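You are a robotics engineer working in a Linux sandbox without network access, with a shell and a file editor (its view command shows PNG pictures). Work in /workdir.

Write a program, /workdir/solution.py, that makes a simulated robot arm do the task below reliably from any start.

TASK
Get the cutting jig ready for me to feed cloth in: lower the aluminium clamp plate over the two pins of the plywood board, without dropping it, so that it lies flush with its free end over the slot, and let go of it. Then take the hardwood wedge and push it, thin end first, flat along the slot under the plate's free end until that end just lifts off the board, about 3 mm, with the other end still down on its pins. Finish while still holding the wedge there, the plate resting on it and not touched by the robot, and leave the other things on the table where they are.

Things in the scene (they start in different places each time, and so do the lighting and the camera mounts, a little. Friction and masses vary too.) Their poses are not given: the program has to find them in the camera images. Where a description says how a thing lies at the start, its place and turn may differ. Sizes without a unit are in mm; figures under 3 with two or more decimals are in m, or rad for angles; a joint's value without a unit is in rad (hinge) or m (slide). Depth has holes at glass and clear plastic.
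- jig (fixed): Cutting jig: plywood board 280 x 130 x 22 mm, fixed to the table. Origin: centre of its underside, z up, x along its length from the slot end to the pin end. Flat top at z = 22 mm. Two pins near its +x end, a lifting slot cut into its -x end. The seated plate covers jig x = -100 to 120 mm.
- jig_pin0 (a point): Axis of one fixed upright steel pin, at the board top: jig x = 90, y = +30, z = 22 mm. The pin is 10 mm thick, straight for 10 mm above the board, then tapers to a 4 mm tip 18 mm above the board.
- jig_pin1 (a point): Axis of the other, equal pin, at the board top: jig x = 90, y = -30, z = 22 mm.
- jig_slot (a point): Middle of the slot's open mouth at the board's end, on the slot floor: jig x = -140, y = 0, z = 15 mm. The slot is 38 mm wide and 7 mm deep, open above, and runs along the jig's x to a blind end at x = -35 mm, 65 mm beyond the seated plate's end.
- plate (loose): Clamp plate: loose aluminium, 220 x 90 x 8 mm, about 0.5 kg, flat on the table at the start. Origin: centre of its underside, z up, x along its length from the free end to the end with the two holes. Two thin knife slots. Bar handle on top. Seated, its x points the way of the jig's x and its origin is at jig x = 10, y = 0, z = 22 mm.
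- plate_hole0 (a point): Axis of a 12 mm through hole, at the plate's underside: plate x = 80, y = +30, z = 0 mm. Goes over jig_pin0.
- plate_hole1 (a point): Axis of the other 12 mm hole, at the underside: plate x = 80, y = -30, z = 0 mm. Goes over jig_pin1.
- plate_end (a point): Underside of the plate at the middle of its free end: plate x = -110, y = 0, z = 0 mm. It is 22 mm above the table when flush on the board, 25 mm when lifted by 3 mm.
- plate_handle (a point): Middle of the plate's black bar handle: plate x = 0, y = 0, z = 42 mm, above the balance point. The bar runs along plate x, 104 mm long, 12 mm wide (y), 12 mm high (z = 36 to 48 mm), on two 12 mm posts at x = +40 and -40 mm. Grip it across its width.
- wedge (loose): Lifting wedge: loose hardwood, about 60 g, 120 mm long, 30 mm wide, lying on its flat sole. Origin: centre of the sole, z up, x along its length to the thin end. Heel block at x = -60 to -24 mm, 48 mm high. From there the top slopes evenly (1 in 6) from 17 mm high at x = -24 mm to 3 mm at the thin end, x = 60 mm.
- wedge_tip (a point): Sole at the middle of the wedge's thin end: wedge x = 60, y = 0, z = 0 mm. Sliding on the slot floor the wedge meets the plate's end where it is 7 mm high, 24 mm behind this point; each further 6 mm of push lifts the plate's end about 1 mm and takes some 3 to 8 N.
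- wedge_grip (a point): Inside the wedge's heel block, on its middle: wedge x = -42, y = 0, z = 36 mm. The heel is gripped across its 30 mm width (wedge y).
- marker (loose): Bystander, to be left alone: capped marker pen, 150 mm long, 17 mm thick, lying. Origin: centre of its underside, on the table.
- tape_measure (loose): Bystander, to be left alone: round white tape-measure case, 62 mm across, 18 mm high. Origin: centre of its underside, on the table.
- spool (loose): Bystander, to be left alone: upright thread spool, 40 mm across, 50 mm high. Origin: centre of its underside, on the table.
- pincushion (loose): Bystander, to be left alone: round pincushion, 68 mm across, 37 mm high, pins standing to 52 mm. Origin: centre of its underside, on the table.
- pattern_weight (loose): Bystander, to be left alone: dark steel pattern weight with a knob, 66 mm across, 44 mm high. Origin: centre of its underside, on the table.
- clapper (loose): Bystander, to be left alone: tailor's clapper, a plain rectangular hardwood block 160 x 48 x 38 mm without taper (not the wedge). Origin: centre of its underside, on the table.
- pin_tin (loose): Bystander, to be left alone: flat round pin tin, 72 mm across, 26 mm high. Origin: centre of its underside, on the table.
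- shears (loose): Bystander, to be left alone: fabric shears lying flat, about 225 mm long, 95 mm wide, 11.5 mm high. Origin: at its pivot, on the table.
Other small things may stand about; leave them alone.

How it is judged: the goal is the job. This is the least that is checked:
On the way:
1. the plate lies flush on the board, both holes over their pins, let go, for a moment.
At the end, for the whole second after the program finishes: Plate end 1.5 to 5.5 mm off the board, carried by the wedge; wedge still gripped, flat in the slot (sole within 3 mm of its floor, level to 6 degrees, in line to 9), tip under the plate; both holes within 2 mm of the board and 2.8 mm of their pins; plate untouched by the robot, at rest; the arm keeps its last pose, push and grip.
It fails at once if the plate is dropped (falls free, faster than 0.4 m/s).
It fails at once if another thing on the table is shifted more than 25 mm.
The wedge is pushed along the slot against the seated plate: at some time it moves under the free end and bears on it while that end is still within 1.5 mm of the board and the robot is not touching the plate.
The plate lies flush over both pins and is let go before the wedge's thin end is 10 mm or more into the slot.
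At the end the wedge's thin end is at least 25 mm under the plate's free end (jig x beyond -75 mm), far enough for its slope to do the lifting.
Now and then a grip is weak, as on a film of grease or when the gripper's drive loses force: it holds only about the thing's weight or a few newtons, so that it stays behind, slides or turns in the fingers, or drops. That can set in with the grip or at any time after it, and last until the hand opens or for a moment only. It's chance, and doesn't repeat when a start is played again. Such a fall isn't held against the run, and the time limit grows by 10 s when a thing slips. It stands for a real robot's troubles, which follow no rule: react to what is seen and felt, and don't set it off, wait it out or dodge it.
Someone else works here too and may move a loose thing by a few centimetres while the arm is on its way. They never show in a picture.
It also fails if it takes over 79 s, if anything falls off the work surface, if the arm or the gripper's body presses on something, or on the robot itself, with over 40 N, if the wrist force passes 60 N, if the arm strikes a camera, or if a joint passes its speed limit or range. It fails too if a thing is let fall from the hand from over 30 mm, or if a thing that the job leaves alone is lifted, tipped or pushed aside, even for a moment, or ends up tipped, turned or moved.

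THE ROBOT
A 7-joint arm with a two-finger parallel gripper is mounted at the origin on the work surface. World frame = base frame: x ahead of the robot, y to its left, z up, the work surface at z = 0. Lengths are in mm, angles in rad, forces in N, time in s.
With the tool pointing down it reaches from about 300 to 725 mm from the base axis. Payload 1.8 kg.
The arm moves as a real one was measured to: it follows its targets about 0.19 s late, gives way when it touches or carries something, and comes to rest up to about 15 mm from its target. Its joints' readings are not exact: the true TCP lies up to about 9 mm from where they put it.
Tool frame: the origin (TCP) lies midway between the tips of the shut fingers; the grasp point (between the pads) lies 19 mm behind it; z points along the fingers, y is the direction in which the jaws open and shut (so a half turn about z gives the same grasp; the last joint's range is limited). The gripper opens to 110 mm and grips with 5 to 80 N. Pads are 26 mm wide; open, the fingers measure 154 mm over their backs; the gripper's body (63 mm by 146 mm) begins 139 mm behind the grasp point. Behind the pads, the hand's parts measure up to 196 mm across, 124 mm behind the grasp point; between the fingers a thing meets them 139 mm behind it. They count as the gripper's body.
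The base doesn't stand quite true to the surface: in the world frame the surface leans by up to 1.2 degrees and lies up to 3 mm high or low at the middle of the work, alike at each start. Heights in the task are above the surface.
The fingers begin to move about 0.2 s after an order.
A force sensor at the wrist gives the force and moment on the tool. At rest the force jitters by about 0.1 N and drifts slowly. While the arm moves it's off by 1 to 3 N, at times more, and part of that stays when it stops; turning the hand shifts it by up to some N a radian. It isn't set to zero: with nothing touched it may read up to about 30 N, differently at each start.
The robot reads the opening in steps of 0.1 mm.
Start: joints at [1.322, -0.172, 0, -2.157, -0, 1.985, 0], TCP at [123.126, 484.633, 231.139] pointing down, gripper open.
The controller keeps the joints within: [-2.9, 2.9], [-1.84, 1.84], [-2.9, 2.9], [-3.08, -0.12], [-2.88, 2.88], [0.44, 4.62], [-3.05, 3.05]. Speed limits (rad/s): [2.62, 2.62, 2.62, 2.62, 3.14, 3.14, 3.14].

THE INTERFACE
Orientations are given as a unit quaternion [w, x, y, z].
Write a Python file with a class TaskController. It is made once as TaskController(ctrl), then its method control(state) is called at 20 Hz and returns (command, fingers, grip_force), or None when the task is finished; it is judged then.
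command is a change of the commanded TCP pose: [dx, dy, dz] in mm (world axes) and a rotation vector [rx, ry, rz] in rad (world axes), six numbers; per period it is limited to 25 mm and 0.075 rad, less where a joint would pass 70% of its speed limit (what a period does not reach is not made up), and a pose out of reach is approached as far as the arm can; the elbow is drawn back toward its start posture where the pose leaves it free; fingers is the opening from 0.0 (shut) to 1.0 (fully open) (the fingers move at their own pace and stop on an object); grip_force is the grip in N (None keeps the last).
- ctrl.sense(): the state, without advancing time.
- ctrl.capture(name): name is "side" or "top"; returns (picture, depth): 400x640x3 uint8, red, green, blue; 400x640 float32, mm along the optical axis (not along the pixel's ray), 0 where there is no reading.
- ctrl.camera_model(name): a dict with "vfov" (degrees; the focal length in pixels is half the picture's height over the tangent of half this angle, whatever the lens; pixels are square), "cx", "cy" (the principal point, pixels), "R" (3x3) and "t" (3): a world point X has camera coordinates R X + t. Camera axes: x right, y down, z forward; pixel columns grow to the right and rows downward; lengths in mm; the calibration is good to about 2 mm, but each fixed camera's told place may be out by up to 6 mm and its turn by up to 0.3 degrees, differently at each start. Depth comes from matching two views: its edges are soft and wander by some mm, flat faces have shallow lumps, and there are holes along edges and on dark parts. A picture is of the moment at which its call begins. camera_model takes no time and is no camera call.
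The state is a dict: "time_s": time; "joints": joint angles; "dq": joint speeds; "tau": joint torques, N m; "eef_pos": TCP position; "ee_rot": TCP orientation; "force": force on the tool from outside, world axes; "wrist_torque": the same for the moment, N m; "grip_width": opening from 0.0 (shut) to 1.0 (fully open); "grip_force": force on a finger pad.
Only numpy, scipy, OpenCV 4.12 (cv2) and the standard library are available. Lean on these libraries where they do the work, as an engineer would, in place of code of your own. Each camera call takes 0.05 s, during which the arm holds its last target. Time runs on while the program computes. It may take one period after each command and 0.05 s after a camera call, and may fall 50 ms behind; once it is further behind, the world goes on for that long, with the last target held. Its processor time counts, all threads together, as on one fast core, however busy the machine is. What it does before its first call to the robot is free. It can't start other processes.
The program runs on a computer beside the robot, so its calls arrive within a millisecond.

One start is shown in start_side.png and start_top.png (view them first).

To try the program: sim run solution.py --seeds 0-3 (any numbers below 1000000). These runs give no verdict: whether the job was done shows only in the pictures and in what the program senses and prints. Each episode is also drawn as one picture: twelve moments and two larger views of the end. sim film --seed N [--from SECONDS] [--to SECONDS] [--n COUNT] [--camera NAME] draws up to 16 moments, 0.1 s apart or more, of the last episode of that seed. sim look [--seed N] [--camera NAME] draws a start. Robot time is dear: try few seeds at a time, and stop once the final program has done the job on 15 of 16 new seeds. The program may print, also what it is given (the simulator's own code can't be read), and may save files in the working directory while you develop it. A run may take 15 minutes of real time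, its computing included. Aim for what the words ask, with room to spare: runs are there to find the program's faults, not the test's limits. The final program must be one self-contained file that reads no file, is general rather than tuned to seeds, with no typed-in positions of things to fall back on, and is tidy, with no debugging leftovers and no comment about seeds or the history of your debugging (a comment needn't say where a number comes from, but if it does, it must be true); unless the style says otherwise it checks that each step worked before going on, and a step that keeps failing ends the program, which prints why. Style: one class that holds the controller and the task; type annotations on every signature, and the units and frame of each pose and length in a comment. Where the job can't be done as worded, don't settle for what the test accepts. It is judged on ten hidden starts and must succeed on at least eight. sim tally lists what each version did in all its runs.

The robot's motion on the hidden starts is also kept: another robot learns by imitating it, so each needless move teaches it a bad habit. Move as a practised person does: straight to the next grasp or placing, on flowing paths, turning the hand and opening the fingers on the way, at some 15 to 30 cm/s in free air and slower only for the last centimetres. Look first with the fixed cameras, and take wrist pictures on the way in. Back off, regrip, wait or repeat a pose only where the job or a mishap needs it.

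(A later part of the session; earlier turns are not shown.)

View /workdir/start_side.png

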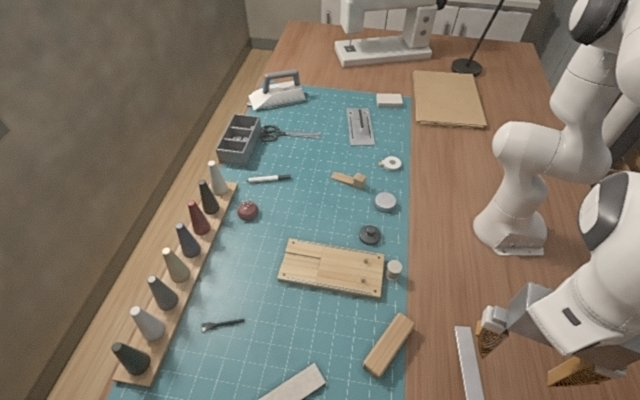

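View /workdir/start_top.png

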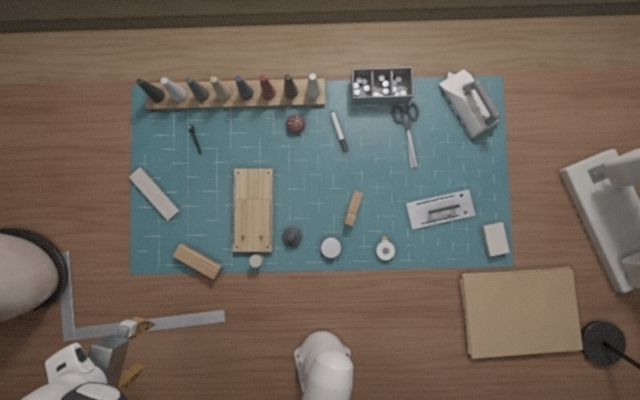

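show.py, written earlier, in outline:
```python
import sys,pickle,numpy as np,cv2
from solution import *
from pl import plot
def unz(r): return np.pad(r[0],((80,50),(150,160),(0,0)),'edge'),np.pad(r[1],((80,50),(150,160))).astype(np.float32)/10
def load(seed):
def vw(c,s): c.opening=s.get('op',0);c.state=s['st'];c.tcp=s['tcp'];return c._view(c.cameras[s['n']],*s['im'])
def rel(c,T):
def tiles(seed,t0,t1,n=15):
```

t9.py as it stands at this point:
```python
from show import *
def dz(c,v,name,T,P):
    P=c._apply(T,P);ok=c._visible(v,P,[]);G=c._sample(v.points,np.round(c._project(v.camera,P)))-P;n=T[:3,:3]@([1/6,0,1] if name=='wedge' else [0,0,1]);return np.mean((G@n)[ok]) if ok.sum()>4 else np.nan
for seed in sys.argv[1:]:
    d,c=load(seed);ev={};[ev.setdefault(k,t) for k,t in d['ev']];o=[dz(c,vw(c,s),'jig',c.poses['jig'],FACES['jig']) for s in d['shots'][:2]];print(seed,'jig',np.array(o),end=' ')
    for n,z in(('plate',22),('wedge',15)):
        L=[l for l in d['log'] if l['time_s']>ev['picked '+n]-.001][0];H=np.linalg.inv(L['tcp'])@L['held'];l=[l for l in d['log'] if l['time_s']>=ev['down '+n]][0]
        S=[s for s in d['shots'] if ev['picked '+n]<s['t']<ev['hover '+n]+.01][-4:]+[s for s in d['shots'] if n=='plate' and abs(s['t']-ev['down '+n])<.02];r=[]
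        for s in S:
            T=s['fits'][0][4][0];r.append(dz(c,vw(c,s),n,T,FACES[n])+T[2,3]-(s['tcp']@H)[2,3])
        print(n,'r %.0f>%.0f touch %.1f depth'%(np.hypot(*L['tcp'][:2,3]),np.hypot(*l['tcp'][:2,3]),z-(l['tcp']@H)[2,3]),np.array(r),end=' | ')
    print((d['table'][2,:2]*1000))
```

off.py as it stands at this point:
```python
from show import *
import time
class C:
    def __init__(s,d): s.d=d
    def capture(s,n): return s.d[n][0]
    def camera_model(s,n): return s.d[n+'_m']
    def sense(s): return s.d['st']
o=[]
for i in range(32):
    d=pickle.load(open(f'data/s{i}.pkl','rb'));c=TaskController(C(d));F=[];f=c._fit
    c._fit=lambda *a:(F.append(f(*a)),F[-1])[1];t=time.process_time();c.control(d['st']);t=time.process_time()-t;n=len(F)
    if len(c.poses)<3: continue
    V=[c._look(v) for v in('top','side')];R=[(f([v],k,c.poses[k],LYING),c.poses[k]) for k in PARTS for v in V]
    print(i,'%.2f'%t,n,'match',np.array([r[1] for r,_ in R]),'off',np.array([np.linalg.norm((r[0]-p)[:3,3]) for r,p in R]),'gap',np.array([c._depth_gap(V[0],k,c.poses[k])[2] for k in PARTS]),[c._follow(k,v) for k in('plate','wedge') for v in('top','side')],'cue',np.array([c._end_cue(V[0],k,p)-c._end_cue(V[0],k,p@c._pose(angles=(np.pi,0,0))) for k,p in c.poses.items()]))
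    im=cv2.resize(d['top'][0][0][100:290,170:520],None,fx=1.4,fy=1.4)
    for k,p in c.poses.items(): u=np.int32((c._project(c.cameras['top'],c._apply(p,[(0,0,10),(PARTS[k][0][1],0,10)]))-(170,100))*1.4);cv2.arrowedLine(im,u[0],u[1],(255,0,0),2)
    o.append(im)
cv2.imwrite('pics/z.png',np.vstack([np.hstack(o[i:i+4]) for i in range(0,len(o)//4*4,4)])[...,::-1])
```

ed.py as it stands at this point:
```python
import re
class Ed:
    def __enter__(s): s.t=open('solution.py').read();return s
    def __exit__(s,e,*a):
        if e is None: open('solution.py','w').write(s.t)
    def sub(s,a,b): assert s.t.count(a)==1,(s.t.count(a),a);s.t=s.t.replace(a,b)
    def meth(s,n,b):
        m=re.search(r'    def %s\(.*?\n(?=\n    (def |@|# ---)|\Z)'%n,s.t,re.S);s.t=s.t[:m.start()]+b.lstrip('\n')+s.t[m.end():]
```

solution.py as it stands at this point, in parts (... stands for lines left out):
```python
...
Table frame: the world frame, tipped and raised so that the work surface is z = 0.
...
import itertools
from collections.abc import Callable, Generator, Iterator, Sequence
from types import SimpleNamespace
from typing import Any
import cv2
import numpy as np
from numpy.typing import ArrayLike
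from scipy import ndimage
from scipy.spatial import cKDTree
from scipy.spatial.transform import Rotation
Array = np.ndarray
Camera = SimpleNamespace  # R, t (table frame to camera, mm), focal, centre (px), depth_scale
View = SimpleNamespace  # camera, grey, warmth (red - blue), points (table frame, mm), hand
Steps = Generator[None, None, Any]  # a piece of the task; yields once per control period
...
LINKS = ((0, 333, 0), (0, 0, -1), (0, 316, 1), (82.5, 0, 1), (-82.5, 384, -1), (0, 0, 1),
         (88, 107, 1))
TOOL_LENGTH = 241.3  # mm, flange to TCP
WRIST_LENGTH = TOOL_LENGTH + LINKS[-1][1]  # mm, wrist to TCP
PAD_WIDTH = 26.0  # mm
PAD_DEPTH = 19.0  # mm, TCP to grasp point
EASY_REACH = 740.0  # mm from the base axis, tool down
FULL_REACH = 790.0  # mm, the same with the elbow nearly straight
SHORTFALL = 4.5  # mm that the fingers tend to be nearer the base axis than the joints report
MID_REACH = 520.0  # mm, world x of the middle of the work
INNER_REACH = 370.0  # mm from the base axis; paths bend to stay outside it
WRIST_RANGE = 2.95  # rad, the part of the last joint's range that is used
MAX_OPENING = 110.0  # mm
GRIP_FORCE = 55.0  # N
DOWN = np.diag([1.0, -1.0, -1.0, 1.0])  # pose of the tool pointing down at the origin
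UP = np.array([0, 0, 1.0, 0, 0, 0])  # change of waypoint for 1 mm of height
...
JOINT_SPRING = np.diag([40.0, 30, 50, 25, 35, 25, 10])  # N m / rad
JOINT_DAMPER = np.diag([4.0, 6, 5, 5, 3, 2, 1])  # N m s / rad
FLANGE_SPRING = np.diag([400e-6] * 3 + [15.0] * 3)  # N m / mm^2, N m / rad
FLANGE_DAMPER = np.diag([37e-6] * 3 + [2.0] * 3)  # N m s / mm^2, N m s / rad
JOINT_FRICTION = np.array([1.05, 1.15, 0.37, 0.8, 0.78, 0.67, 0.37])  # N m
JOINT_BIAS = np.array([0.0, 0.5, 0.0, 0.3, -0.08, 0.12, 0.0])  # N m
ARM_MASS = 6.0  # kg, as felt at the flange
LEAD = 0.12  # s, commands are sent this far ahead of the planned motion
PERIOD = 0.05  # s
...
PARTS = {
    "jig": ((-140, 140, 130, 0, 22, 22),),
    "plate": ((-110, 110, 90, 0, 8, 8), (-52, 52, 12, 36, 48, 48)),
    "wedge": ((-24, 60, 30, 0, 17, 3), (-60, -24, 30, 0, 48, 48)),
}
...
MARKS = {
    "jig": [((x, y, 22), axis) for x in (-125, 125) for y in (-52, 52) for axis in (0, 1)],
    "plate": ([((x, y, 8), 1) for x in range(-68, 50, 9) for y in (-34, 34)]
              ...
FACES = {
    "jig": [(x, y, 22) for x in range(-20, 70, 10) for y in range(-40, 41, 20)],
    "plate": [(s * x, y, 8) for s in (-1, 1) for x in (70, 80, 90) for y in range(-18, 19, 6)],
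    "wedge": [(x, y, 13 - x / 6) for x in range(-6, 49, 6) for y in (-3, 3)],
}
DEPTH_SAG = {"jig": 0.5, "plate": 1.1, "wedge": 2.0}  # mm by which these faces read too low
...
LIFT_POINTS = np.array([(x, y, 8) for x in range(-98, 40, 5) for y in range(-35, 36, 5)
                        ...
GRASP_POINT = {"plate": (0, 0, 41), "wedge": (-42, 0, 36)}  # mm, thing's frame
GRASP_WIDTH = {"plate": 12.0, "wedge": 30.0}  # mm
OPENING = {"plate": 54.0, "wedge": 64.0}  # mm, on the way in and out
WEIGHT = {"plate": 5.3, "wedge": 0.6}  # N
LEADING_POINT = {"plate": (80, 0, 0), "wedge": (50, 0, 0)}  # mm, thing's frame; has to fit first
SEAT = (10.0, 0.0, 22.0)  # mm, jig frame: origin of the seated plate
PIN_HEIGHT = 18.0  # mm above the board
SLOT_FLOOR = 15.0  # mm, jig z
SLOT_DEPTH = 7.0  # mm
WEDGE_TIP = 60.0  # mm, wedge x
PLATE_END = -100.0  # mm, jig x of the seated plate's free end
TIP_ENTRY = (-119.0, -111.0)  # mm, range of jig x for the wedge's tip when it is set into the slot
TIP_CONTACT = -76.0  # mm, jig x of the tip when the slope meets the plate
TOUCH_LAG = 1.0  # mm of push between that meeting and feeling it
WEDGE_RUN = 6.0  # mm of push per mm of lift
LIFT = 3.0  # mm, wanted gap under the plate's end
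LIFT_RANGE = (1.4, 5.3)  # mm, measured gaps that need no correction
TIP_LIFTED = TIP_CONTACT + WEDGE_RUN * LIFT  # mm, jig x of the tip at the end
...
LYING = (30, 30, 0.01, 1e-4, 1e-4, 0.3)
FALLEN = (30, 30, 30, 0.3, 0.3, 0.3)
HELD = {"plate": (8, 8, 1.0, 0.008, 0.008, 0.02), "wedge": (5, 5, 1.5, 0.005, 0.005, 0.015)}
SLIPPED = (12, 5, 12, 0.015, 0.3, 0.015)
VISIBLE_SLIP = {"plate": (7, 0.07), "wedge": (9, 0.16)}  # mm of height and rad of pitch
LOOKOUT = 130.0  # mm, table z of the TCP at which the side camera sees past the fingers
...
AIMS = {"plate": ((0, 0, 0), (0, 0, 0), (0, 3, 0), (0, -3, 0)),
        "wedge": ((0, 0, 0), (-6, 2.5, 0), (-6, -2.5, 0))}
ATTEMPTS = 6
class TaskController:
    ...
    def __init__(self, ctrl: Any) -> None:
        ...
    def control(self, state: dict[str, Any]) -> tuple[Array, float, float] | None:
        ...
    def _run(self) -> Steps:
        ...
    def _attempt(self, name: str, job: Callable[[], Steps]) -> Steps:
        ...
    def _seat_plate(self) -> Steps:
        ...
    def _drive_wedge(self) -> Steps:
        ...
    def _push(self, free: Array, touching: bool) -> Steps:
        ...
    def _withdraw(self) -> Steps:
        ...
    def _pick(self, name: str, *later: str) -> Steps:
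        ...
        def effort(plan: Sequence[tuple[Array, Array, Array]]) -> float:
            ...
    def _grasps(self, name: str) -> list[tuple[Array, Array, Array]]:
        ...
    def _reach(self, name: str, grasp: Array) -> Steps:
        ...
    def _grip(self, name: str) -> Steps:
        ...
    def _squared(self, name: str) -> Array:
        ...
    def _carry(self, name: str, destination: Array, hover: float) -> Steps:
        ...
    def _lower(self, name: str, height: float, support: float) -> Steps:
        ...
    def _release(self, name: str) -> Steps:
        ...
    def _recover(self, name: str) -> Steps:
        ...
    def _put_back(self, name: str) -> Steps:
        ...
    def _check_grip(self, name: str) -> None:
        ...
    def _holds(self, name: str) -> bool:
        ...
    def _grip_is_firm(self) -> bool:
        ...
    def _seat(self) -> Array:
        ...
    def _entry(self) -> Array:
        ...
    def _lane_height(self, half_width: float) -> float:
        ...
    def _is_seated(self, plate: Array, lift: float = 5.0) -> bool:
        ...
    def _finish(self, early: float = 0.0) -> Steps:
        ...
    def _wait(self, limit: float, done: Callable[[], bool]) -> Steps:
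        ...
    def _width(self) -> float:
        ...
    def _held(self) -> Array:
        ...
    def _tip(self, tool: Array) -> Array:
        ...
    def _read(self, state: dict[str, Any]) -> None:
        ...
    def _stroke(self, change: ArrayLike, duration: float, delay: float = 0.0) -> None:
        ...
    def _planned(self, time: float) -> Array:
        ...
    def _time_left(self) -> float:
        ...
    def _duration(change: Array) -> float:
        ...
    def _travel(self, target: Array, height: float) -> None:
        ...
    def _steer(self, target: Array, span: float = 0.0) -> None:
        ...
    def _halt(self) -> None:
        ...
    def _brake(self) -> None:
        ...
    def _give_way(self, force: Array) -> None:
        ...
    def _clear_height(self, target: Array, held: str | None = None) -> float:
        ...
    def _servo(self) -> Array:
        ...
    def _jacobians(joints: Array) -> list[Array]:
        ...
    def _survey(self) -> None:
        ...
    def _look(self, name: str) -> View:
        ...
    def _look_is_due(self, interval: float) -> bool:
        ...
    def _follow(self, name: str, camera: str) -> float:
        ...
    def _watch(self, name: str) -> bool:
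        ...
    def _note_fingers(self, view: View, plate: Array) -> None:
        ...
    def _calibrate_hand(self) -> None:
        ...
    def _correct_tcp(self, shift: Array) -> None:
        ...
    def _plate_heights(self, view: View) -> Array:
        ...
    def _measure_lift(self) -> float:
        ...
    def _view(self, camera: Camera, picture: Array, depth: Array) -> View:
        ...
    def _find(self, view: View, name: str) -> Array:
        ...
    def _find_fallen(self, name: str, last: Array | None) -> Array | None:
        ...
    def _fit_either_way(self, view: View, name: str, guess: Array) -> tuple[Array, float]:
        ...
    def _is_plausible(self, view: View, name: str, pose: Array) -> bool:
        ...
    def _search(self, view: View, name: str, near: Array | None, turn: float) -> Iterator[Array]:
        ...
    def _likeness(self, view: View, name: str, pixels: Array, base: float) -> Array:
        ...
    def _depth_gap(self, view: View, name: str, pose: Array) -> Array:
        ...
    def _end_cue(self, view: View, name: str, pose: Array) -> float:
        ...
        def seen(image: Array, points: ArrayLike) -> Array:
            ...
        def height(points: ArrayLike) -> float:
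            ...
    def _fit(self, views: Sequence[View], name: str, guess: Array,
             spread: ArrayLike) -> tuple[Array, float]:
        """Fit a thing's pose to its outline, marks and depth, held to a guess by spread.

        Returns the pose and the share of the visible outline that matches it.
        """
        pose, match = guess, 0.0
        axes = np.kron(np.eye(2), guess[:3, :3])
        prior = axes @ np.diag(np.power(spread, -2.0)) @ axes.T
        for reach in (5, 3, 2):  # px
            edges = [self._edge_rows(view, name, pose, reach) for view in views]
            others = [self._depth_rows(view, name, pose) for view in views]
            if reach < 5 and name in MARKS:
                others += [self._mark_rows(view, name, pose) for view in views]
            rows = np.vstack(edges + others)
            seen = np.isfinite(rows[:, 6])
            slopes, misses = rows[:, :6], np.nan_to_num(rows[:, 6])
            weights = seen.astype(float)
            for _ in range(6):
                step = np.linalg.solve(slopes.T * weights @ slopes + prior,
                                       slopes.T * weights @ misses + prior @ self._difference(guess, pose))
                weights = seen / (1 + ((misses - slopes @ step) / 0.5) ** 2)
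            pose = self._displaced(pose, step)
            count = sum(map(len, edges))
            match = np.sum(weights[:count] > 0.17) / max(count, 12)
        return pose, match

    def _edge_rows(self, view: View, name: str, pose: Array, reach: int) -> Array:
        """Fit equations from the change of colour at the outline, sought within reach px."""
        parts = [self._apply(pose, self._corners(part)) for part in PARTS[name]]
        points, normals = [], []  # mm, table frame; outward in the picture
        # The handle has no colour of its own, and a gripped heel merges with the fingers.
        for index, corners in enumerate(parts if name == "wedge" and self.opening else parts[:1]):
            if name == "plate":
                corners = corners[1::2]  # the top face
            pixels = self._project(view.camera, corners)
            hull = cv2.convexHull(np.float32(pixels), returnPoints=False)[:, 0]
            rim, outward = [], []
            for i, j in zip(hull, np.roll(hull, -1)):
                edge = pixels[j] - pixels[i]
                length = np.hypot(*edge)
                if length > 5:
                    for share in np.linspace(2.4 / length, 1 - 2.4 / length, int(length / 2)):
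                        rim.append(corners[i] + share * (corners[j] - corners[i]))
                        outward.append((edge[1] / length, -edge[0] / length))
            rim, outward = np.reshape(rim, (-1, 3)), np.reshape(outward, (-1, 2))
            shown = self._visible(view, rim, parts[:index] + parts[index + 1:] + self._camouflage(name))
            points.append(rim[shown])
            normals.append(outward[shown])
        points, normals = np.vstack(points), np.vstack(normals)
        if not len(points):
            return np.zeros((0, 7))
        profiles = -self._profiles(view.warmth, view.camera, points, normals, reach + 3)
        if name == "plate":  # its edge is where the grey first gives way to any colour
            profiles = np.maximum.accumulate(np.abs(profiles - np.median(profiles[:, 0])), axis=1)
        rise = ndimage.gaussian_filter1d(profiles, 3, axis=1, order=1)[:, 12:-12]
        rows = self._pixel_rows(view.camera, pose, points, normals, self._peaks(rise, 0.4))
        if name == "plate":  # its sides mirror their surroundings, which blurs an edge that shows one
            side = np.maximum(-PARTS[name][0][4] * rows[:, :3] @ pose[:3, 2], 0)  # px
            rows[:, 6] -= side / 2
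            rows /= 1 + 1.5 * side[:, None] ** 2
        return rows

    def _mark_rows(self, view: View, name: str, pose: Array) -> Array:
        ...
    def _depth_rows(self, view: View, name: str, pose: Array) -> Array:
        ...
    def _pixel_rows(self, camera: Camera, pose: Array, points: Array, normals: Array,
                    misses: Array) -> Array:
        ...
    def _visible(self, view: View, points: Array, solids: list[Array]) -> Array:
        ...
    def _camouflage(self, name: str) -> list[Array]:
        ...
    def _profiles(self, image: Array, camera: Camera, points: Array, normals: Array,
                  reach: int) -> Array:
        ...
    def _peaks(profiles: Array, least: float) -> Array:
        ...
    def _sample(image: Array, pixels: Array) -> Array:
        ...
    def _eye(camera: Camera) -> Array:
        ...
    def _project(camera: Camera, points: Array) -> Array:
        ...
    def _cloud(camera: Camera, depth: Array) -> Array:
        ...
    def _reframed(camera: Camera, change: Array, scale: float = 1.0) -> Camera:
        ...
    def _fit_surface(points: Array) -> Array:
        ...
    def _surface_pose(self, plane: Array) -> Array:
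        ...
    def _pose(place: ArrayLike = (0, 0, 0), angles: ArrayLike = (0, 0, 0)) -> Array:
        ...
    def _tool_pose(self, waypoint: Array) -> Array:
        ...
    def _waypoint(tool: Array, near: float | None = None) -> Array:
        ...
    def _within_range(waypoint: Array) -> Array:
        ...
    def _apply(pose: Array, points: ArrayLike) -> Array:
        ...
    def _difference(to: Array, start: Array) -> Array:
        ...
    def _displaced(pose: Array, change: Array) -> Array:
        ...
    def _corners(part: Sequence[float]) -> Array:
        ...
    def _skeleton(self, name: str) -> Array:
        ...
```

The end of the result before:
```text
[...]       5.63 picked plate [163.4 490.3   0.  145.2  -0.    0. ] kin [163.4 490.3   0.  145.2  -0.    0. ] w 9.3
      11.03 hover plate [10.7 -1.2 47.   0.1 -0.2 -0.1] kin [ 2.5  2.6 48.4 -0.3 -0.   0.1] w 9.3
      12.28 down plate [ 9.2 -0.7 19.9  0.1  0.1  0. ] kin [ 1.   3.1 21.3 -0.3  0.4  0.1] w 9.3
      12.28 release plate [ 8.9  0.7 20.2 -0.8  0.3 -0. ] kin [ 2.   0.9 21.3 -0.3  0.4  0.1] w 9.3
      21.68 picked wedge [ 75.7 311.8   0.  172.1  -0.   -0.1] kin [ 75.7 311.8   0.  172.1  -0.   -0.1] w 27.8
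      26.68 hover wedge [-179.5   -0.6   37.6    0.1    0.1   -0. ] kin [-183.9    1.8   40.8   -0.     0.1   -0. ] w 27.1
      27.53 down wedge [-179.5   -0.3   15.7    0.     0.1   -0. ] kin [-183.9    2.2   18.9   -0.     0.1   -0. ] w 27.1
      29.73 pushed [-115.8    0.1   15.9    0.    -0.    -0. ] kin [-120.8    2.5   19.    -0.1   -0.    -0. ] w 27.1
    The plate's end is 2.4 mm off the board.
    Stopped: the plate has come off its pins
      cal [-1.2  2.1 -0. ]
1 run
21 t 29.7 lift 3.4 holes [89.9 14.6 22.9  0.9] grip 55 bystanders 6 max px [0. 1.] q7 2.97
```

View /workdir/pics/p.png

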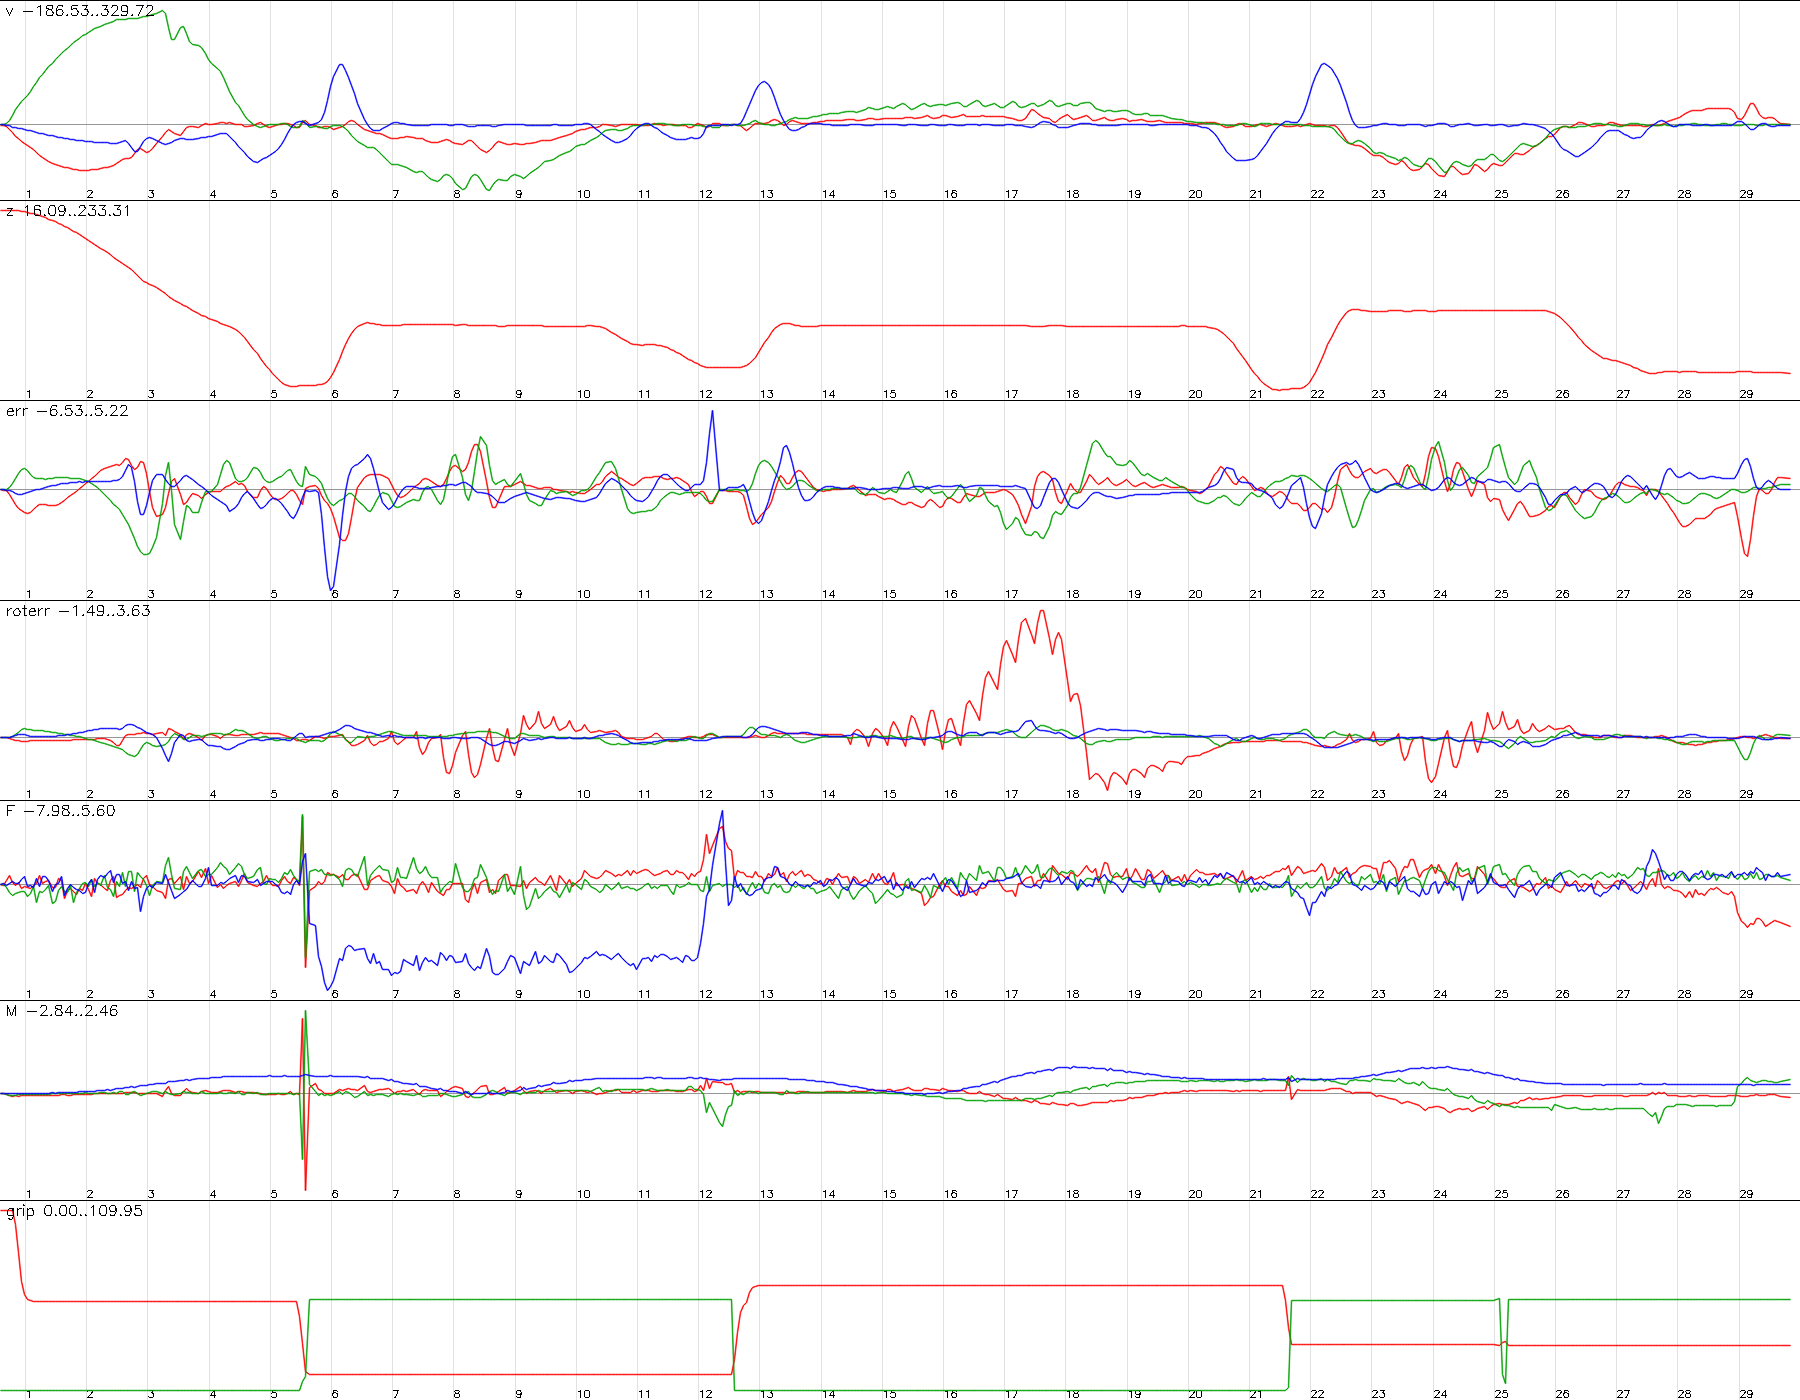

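```bash
cd /workdir && python3 - <<'E'
from show import *
d,c=load(21);S=[s for s in d['shots'] if s['n']=='side'];o=[]
for s in [min(S,key=lambda s:abs(s['t']-t)) for t in (12.3,23,40)]:
    v=vw(c,s);cam=v.camera;u=c._project(cam,c._seat()[:3,3]).round()-(60,35);M=np.array([[5,0,-5*u[0]],[0,5,-5*u[1]]])
    a=cv2.warpAffine(s['im'][0],M,(600,350),flags=cv2.INTER_CUBIC);b=a.copy();T,m=c._fit([v],'plate',c._seat(),HELD['plate']);print(s['t'],rel(c,T),m)
    for P,col in((c._seat(),(0,255,0)),(T,(255,0,0))): cv2.polylines(b,[cv2.convexHull(np.int32((c._project(cam,c._apply(P,c._corners(PARTS['plate'][0])[1::2]))-u)*80))],True,col,1,cv2.LINE_AA,4)
    w=cv2.warpAffine(v.warmth,M,(600,350));o.append(np.vstack([a,b,np.dstack([np.uint8(np.clip(w*3+60,0,255))]*3)]))
cv2.imwrite('pics/z.png',np.hstack(o)[...,::-1])
for s in S:
    if s['t']>20: T,m=c._fit([vw(c,s)],'plate',c._seat(),HELD['plate']);print('%.1f'%s['t'],rel(c,T),'%.2f'%m)
E
```

View /workdir/pics/z.png

```text
12.2833 [ 9.3 16.6 21.8 -0.4  0.1 -0. ] 0.6235294117647059
22.9333 [ 9.1 -0.4 21.9 -0.8  0.2 -0.2] 0.6666666666666666
29.8333 [ 9.8 14.3 22.6  0.8  0.1 -0. ] 0.64
20.1 [ 9.1 -0.6 22.2 -0.7  0.1 -0.2] 0.68
20.4 [ 9.  -0.7 22.1 -0.8  0.1 -0.3] 0.70
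20.7 [ 9.  -1.  21.9 -0.9  0.2 -0.3] 0.74
21.0 [ 9.2 -1.  22.1 -0.9  0.2 -0.3] 0.72
21.7 [ 9.1 -0.7 22.1 -0.7  0.1 -0.3] 0.68
22.1 [ 9.  -0.6 22.  -0.7  0.2 -0.3] 0.70
22.5 [ 9.2 -0.5 22.  -0.7  0.3 -0.3] 0.72
22.9 [ 9.1 -0.4 21.9 -0.8  0.2 -0.2] 0.67
23.3 [ 9.1 -0.6 22.1 -0.6  0.2 -0.3] 0.69
23.7 [ 9.1 -0.5 22.2 -0.5  0.1 -0.2] 0.67
24.1 [ 9.3 -0.4 21.8 -0.7  0.1 -0.2] 0.70
24.5 [ 9.2 -0.5 21.8 -0.9  0.2 -0.3] 0.78
24.8 [ 9.2 -0.3 21.9 -0.6  0.2 -0.2] 0.74
25.0 [ 8.5 14.9 22.3  0.7  0.   0. ] 0.56
25.3 [ 9.1 16.3 21.8 -0.3  0.1  0. ] 0.60
25.5 [ 8.6 15.4 22.2  0.2  0.   0. ] 0.62
25.8 [ 8.7 15.3 22.   0.4  0.1  0. ] 0.61
26.0 [ 8.4 15.7 21.5  0.5 -0.1 -0. ] 0.63
26.3 [ 8.4 15.2 22.   0.5 -0.1 -0. ] 0.66
26.5 [ 8.3 15.2 22.   0.5 -0.  -0. ] 0.67
29.7 [ 9.8 14.7 21.9  0.8 -0.  -0. ] 0.68
29.8 [ 9.8 14.3 22.3  0.8  0.2  0. ] 0.64
29.8 [ 9.8 14.3 22.6  0.8  0.1 -0. ] 0.64
```

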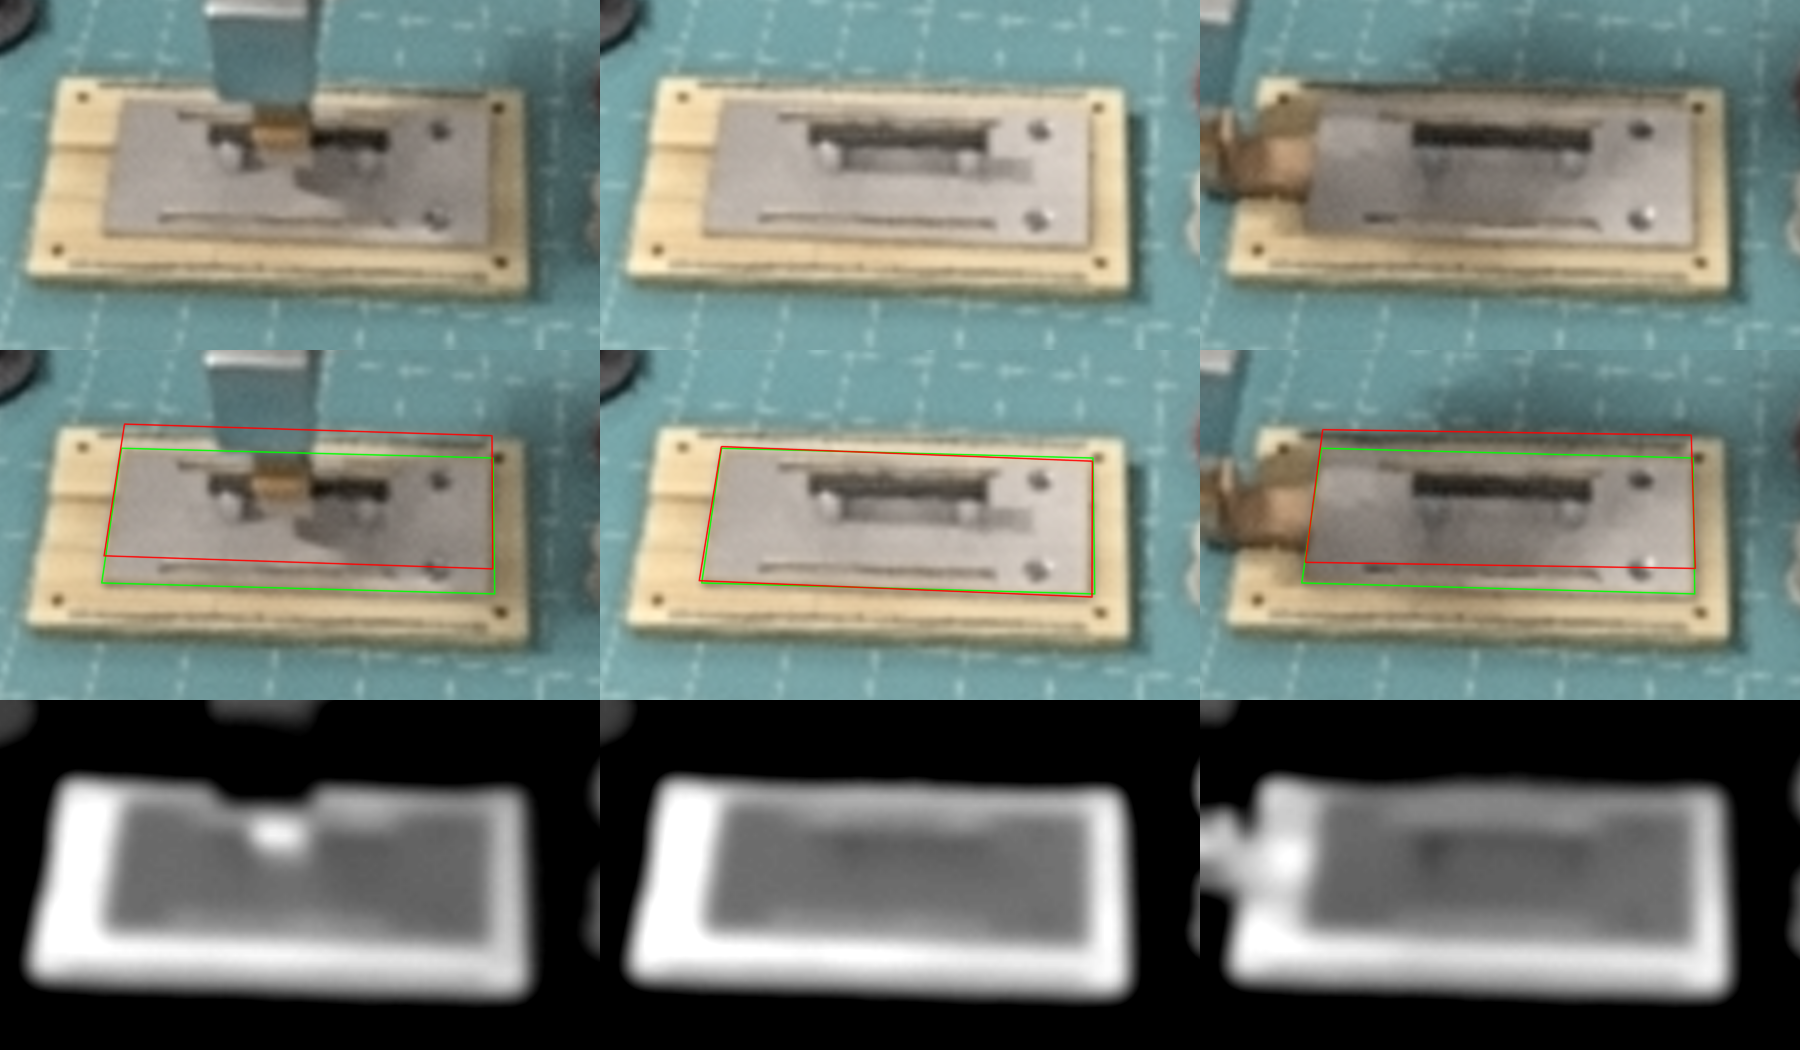

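```bash
cd /workdir && cat > t9.py <<'E'
from show import *
import warnings;warnings.simplefilter('ignore')
src=open('solution.py').read()
def var(*subs):
    t=src
    for a,b in subs: assert a in t,a;t=t.replace(a,b)
    g={};exec(t,g);return g['TaskController']
B=('if reach < 5 and name in MARKS','if name in MARKS')
old='profiles = np.maximum.accumulate(np.abs(profiles - np.median(profiles[:, 0])), axis=1)'
V=dict(A=var(),B=var(B),
 C=var((old,'profiles = profiles - np.median(profiles[:, 0]); first = profiles[np.arange(len(points)), (np.abs(profiles) > 7).argmax(axis=1)]; profiles = np.maximum.accumulate(profiles * np.sign(first)[:, None], axis=1)')),
 N=var(('(5, 3, 2)','(3, 3, 2)')),N4=var(('(5, 3, 2)','(4, 3, 2)'),('reach < 5','reach < 4')))
tot={k:np.zeros(3) for k in V};N=0
for seed in (21,9,12,20,25,26,27,28,29,30,31):
    d,c=load(seed);ev=dict(d['ev']);J=[(s,s['fits'][0][4][0]) for s in d['shots'] if ev['picked plate']<s['t']<ev['down plate']+.1 and s['fits']][::-1][::2]+[(s,c._seat()) for s in d['shots'][-4:]]
    r={}
    for k,K in V.items():
        q=K(None);q.__dict__=c.__dict__;rng=np.random.default_rng(0);bad=np.zeros(3)
        for s,T in J:
            v=vw(q,s)
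            for i,a in enumerate((1.5,5,10)):
                for th in rng.uniform(0,6.3,2):
                    P=q._fit([v],'plate',T@c._pose((a*np.cos(th),a*np.sin(th),0)),HELD['plate'])[0];bad[i]+=np.linalg.norm((P-T)[:2,3])>3
        r[k]=bad.astype(int).tolist();tot[k]+=bad
    N+=2*len(J);print(seed,2*len(J),r)
print(N,tot)
E
python3 t9.py
```

```text
21 28 {'A': [9, 8, 2], 'B': [0, 0, 5], 'C': [0, 0, 1], 'N': [0, 0, 8], 'N4': [1, 4, 2]}
9 20 {'A': [0, 2, 4], 'B': [0, 0, 4], 'C': [0, 0, 0], 'N': [0, 0, 3], 'N4': [0, 0, 3]}
12 20 {'A': [0, 0, 1], 'B': [0, 0, 1], 'C': [0, 2, 1], 'N': [0, 0, 1], 'N4': [0, 0, 1]}
20 22 {'A': [0, 0, 3], 'B': [0, 0, 3], 'C': [0, 0, 0], 'N': [0, 0, 4], 'N4': [0, 0, 3]}
25 20 {'A': [0, 1, 3], 'B': [0, 0, 3], 'C': [0, 0, 0], 'N': [0, 0, 4], 'N4': [0, 0, 3]}
26 22 {'A': [0, 0, 3], 'B': [0, 0, 3], 'C': [0, 0, 0], 'N': [0, 0, 7], 'N4': [0, 0, 4]}
27 22 {'A': [0, 0, 3], 'B': [0, 0, 3], 'C': [0, 0, 0], 'N': [0, 0, 7], 'N4': [0, 0, 3]}
28 20 {'A': [0, 0, 3], 'B': [0, 0, 3], 'C': [0, 0, 0], 'N': [0, 0, 6], 'N4': [0, 0, 3]}
29 22 {'A': [0, 0, 3], 'B': [0, 0, 4], 'C': [0, 0, 0], 'N': [0, 0, 6], 'N4': [0, 0, 2]}
30 20 {'A': [0, 0, 3], 'B': [0, 0, 3], 'C': [0, 1, 2], 'N': [0, 0, 0], 'N4': [0, 0, 3]}
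31 20 {'A': [0, 0, 2], 'B': [0, 0, 3], 'C': [0, 0, 0], 'N': [0, 0, 2], 'N4': [0, 0, 1]}
236 {'A': array([ 9., 11., 30.]), 'B': array([ 0.,  0., 35.]), 'C': array([0., 3., 4.]), 'N': array([ 0.,  0., 48.]), 'N4': array([ 1.,  4., 28.])}
```

```bash
cd /workdir && python3 - <<'E'
t=open('t9.py').read();a=t.index('V=dict');b=t.index('tot=')
t=t[:a]+'''C=lambda k:(old,'profiles = profiles - np.median(profiles[:, 0]); first = profiles[np.arange(len(points)), (np.abs(profiles) > %d).argmax(axis=1)]; profiles = np.maximum.accumulate(profiles * np.sign(first)[:, None], axis=1)'%k)
V=dict(BC7=var(B,C(7)),BC10=var(B,C(10)),C10=var(C(10)),BC5=var(B,C(5)))
'''+t[b:];open('t9.py','w').write(t)
E
python3 t9.py; python3 off.py > off_a.txt
```

```text
21 28 {'BC7': [0, 0, 5], 'BC10': [0, 0, 5], 'C10': [0, 0, 1], 'BC5': [0, 0, 3]}
9 20 {'BC7': [0, 0, 1], 'BC10': [0, 0, 1], 'C10': [0, 0, 0], 'BC5': [0, 0, 1]}
12 20 {'BC7': [0, 0, 1], 'BC10': [0, 0, 1], 'C10': [0, 0, 1], 'BC5': [0, 0, 1]}
20 22 {'BC7': [0, 0, 0], 'BC10': [0, 0, 0], 'C10': [0, 0, 0], 'BC5': [0, 0, 0]}
25 20 {'BC7': [0, 0, 0], 'BC10': [0, 0, 0], 'C10': [0, 0, 0], 'BC5': [0, 0, 0]}
26 22 {'BC7': [0, 0, 2], 'BC10': [0, 0, 2], 'C10': [0, 0, 0], 'BC5': [0, 0, 2]}
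27 22 {'BC7': [0, 0, 0], 'BC10': [0, 0, 0], 'C10': [0, 0, 0], 'BC5': [0, 0, 0]}
28 20 {'BC7': [0, 0, 0], 'BC10': [0, 0, 0], 'C10': [0, 0, 0], 'BC5': [0, 0, 0]}
29 22 {'BC7': [0, 0, 1], 'BC10': [0, 0, 1], 'C10': [0, 0, 0], 'BC5': [0, 0, 1]}
30 20 {'BC7': [0, 0, 2], 'BC10': [0, 0, 0], 'C10': [0, 0, 0], 'BC5': [0, 0, 3]}
31 20 {'BC7': [0, 0, 0], 'BC10': [0, 0, 0], 'C10': [0, 0, 0], 'BC5': [0, 0, 0]}
236 {'BC7': array([ 0.,  0., 12.]), 'BC10': array([ 0.,  0., 10.]), 'C10': array([0., 0., 2.]), 'BC5': array([ 0.,  0., 11.])}
```

```bash
cd /workdir && python3 - <<'E'
from ed import Ed
with Ed() as e:
    e.sub('''        if name == "plate":  # its edge is where the grey first gives way to any colour
            profiles = np.maximum.accumulate(np.abs(profiles - np.median(profiles[:, 0])), axis=1)
''','''        if name == "plate":  # its edge is where the grey gives way to the first colour, warm or cold
            profiles -= np.median(profiles[:, 0])
            first = profiles[np.arange(len(points)), np.abs(profiles).clip(max=10).argmax(axis=1)]
            profiles = np.maximum.accumulate(profiles * np.sign(first)[:, None], axis=1)
''')
t=open('t9.py').read();a=t.index('V=dict');b=t.index('tot=');open('t9.py','w').write(t[:a]+'V=dict(A=var())\n'+t[b:])
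E
python3 t9.py | tail -1; python3 off.py > off_b.txt; cut -c1-135 off_b.txt; echo; cut -c1-90 off_a.txt | head -8
```

```text
236 {'A': array([0., 0., 2.])}
0 0.65 15 match [1.  1.  0.9 1.  1.  1. ] off [0.1 0.  0.1 0.5 0.3 0.6] gap [-0.6  1.  -1.4] [0.0, 0.0, 0.0, 0.0] cue [ 8.5  0.5 39.7]
1 0.60 15 match [1.  1.  0.9 1.  1.  1. ] off [0.1 0.1 0.3 0.3 0.3 0.4] gap [-0.6 -0.4 -3.5] [0.0, 0.0, 0.0, 0.0] cue [11.6  0.5 45.2]
2 0.57 15 match [1. 1. 1. 1. 1. 1.] off [0.1 0.  0.2 0.6 0.6 0.5] gap [-0.  -1.1 -1.1] [0.0, 0.0, 0.0, 0.0] cue [15.8  0.6 38.9]
3 0.56 15 match [1. 1. 1. 1. 1. 1.] off [0.1 0.  0.1 0.3 0.5 0.5] gap [-0.8 -1.7 -2.9] [0.0, 0.0, 0.0, 0.0] cue [15.1  0.5 41.2]
4 0.54 15 match [1.  1.  0.9 1.  1.  1. ] off [0.2 0.1 0.1 0.5 0.6 0.4] gap [-1.8 -0.5 -4.6] [0.0, 0.0, 0.0, 0.0] cue [12.8  0.5 38. ]
5 0.55 15 match [1.  1.  0.8 1.  1.  1. ] off [0.  0.  0.1 0.1 0.4 0.3] gap [ 0.  -0.9 -0.2] [0.0, 0.0, 0.0, 0.0] cue [17.   0.5 43.3]
6 0.62 15 match [1. 1. 1. 1. 1. 1.] off [0.1 0.1 0.4 0.5 0.2 0.2] gap [-1.8  1.   0.4] [0.0, 0.0, 0.0, 0.0] cue [10.2  0.4 37.9]
7 0.61 15 match [1. 1. 1. 1. 1. 1.] off [0.1 0.  0.2 0.2 0.7 0.5] gap [-0.7  0.3 -0.4] [0.0, 0.0, 0.0, 0.0] cue [14.6  0.6 43.8]
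8 0.58 15 match [1.  1.  0.7 1.  1.  1. ] off [0.3 0.1 0.1 0.3 0.4 0.4] gap [-1.1 -0.8  0.3] [0.0, 0.0, 0.0, 0.0] cue [11.   0.5 39.8]
9 0.75 15 match [1.  1.  0.9 1.  1.  1. ] off [0.2 0.1 0.4 0.5 0.6 1. ] gap [-0.7 -0.  -2.1] [0.0, 0.0, 0.0, 0.0] cue [13.2  0.6 42.6]
10 0.73 15 match [1.  1.  0.7 1.  1.  1. ] off [0.2 0.  0.2 0.3 0.2 0.2] gap [-1.1  0.8  2.3] [0.0, 0.0, 0.0, 0.0] cue [11.6  0.6 32.5]
11 0.64 15 match [1.  1.  0.9 1.  1.  1. ] off [0.1 0.1 0.1 0.4 0.3 0.5] gap [-0.3 -0.7 -1.7] [0.0, 0.0, 0.0, 0.0] cue [14.9  0.6 36.3]
12 0.72 17 match [1.  0.9 0.8 1.  1.  0.9] off [0.1 0.1 0.2 1.1 0.2 1.3] gap [-1.3 -1.1 -3.1] [0.0, 0.0, 0.0, 0.0] cue [11.7  0.6 39.7]
13 0.70 15 match [0.9 1.  0.8 1.  1.  1. ] off [0.  0.  0.1 0.6 0.4 0.7] gap [-1.3 -0.2 -0.4] [0.0, 0.0, 0.0, 0.0] cue [10.4  0.5 44.1]
14 0.69 15 match [1.  1.  0.9 1.  1.  1. ] off [0.3 0.1 0.1 0.3 0.1 0.1] gap [-0.7 -1.2 -2.5] [0.0, 0.0, 0.0, 0.0] cue [12.6  0.4 38.1]
15 0.77 19 match [1.  0.9 0.9 1.  1.  0.9] off [0.1 0.  0.2 0.4 0.4 1. ] gap [-0.3 -2.1 -0.4] [0.0, 0.0, 0.0, 0.0] cue [10.3  0.5 40.2]
16 0.69 15 match [1.  0.8 0.9 1.  1.  0.9] off [0.1 0.  0.5 0.9 0.3 1.5] gap [ 1.  -1.3  0.4] [0.0, 0.0, 0.0, 0.0] cue [ 8.8  0.6 45.3]
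17 0.69 15 match [0.9 1.  1.  1.  1.  1. ] off [0.2 0.1 0.1 0.5 0.2 0.5] gap [-0.3 -2.4 -0.4] [0.0, 0.0, 0.0, 0.0] cue [11.3  0.4 42.9]
18 0.62 15 match [1. 1. 1. 1. 1. 1.] off [0.  0.2 0.2 0.9 0.4 1.4] gap [ 0.7 -2.5 -0.8] [0.0, 0.0, 0.0, 0.0] cue [14.   0.4 37.6]
19 0.72 19 match [1.  0.9 1.  1.  1.  1. ] off [0.1 0.1 0.8 0.4 0.5 1.2] gap [-1.4 -0.4 -0.7] [0.0, 0.0, 0.0, 0.0] cue [11.1  0.6 43.9]
20 0.69 15 match [1. 1. 1. 1. 1. 1.] off [0.  0.  0.1 0.1 0.  0.1] gap [-1.1 -0.3 -0.5] [0.0, 0.0, 0.0, 0.0] cue [13.5  0.5 34.8]
21 0.69 15 match [1.  1.  0.9 1.  1.  1. ] off [0.1 0.  0.  0.3 0.3 0.4] gap [-1.3  0.   0.1] [0.0, 0.0, 0.0, 0.0] cue [ 9.9  0.6 40.5]
22 0.66 15 match [1.  1.  1.  1.  1.  0.9] off [0.3 0.2 0.2 0.6 0.7 0.6] gap [-0.2 -2.4 -2.8] [0.0, 0.0, 0.0, 0.0] cue [11.4  0.5 42.8]
23 0.61 15 match [1.  1.  0.9 1.  1.  1. ] off [0.1 0.1 0.2 0.8 0.3 0.8] gap [-0.7 -1.9 -0.7] [0.0, 0.0, 0.0, 0.0] cue [14.3  0.5 41.6]
24 0.55 15 match [0.9 1.  1.  1.  1.  1. ] off [0.  0.  0.1 0.4 0.2 0.4] gap [-0.9 -0.8 -1.3] [0.0, 0.0, 0.0, 0.0] cue [13.4  0.5 38.6]
25 0.67 15 match [1. 1. 1. 1. 1. 1.] off [0.1 0.  0.2 0.3 0.4 0.9] gap [ 0.1  0.3 -1.2] [0.0, 0.0, 0.0, 0.0] cue [ 7.5  0.4 44. ]
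26 0.70 15 match [1.  1.  0.8 1.  1.  1. ] off [0.3 0.1 0.2 0.8 0.4 1.8] gap [-2.2 -0.1 -2.9] [0.0, 0.0, 0.0, 0.0] cue [11.8  0.5 43.7]
27 0.70 15 match [1.  1.  0.9 1.  1.  1. ] off [0.  0.  0.  0.6 0.4 0.7] gap [-0.  -0.4 -3.7] [0.0, 0.0, 0.0, 0.0] cue [ 8.6  0.4 42. ]
28 0.69 15 match [1.  1.  1.  1.  1.  0.9] off [0.1 0.1 0.4 0.5 0.4 0.9] gap [-0.4 -1.5 -1.7] [0.0, 0.0, 0.0, 0.0] cue [17.3  0.5 43.2]
29 0.66 15 match [1.  1.  0.8 1.  1.  1. ] off [0.3 0.1 0.1 0.8 0.1 0.4] gap [-0.2  1.5 -2.5] [0.0, 0.0, 0.0, 0.0] cue [13.7  0.6 40.6]
30 0.70 19 match [1.  0.8 1.  0.8 1.  0.9] off [0.1 0.1 0.3 0.6 0.2 1.3] gap [-0.7 -1.1  3.8] [0.0, 0.0, 0.0, 0.0] cue [ 9.5  0.6 36.9]
31 0.66 15 match [1.  1.  0.9 0.9 1.  1. ] off [0.1 0.  0.1 0.5 0.3 0.3] gap [ 0.9 -2.3  2. ] [0.0, 0.0, 0.0, 0.0] cue [ 9.1  0.5 36.4]

0 0.68 15 match [1.  1.  0.9 1.  1.  1. ] off [0.1 0.  0.1 0.5 0.3 0.5] gap [-0.6  1.  -1.
1 0.69 15 match [1.  1.  0.9 1.  1.  1. ] off [0.1 0.1 0.4 0.3 0.2 0.5] gap [-0.6 -0.5 -3.
2 0.60 15 match [1. 1. 1. 1. 1. 1.] off [0.2 0.1 0.1 0.6 0.6 0.4] gap [-0.  -1.1 -1.1] [0.
3 0.72 15 match [1. 1. 1. 1. 1. 1.] off [0.1 0.  0.1 0.2 0.5 0.5] gap [-0.8 -1.7 -3. ] [0.
4 0.62 15 match [1.  1.  0.9 1.  1.  1. ] off [0.2 0.1 0.1 0.5 0.6 0.4] gap [-1.8 -0.5 -4.
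5 0.67 15 match [1.  1.  0.8 1.  1.  1. ] off [0.  0.  0.2 0.1 0.4 0.3] gap [ 0.  -0.9 -0.
6 0.65 15 match [1. 1. 1. 1. 1. 1.] off [0.1 0.1 0.4 0.5 0.2 0.4] gap [-1.8  1.   0.4] [0.
7 0.61 15 match [1. 1. 1. 1. 1. 1.] off [0.1 0.  0.2 0.1 0.7 0.5] gap [-0.7  0.4 -0.4] [0.
```

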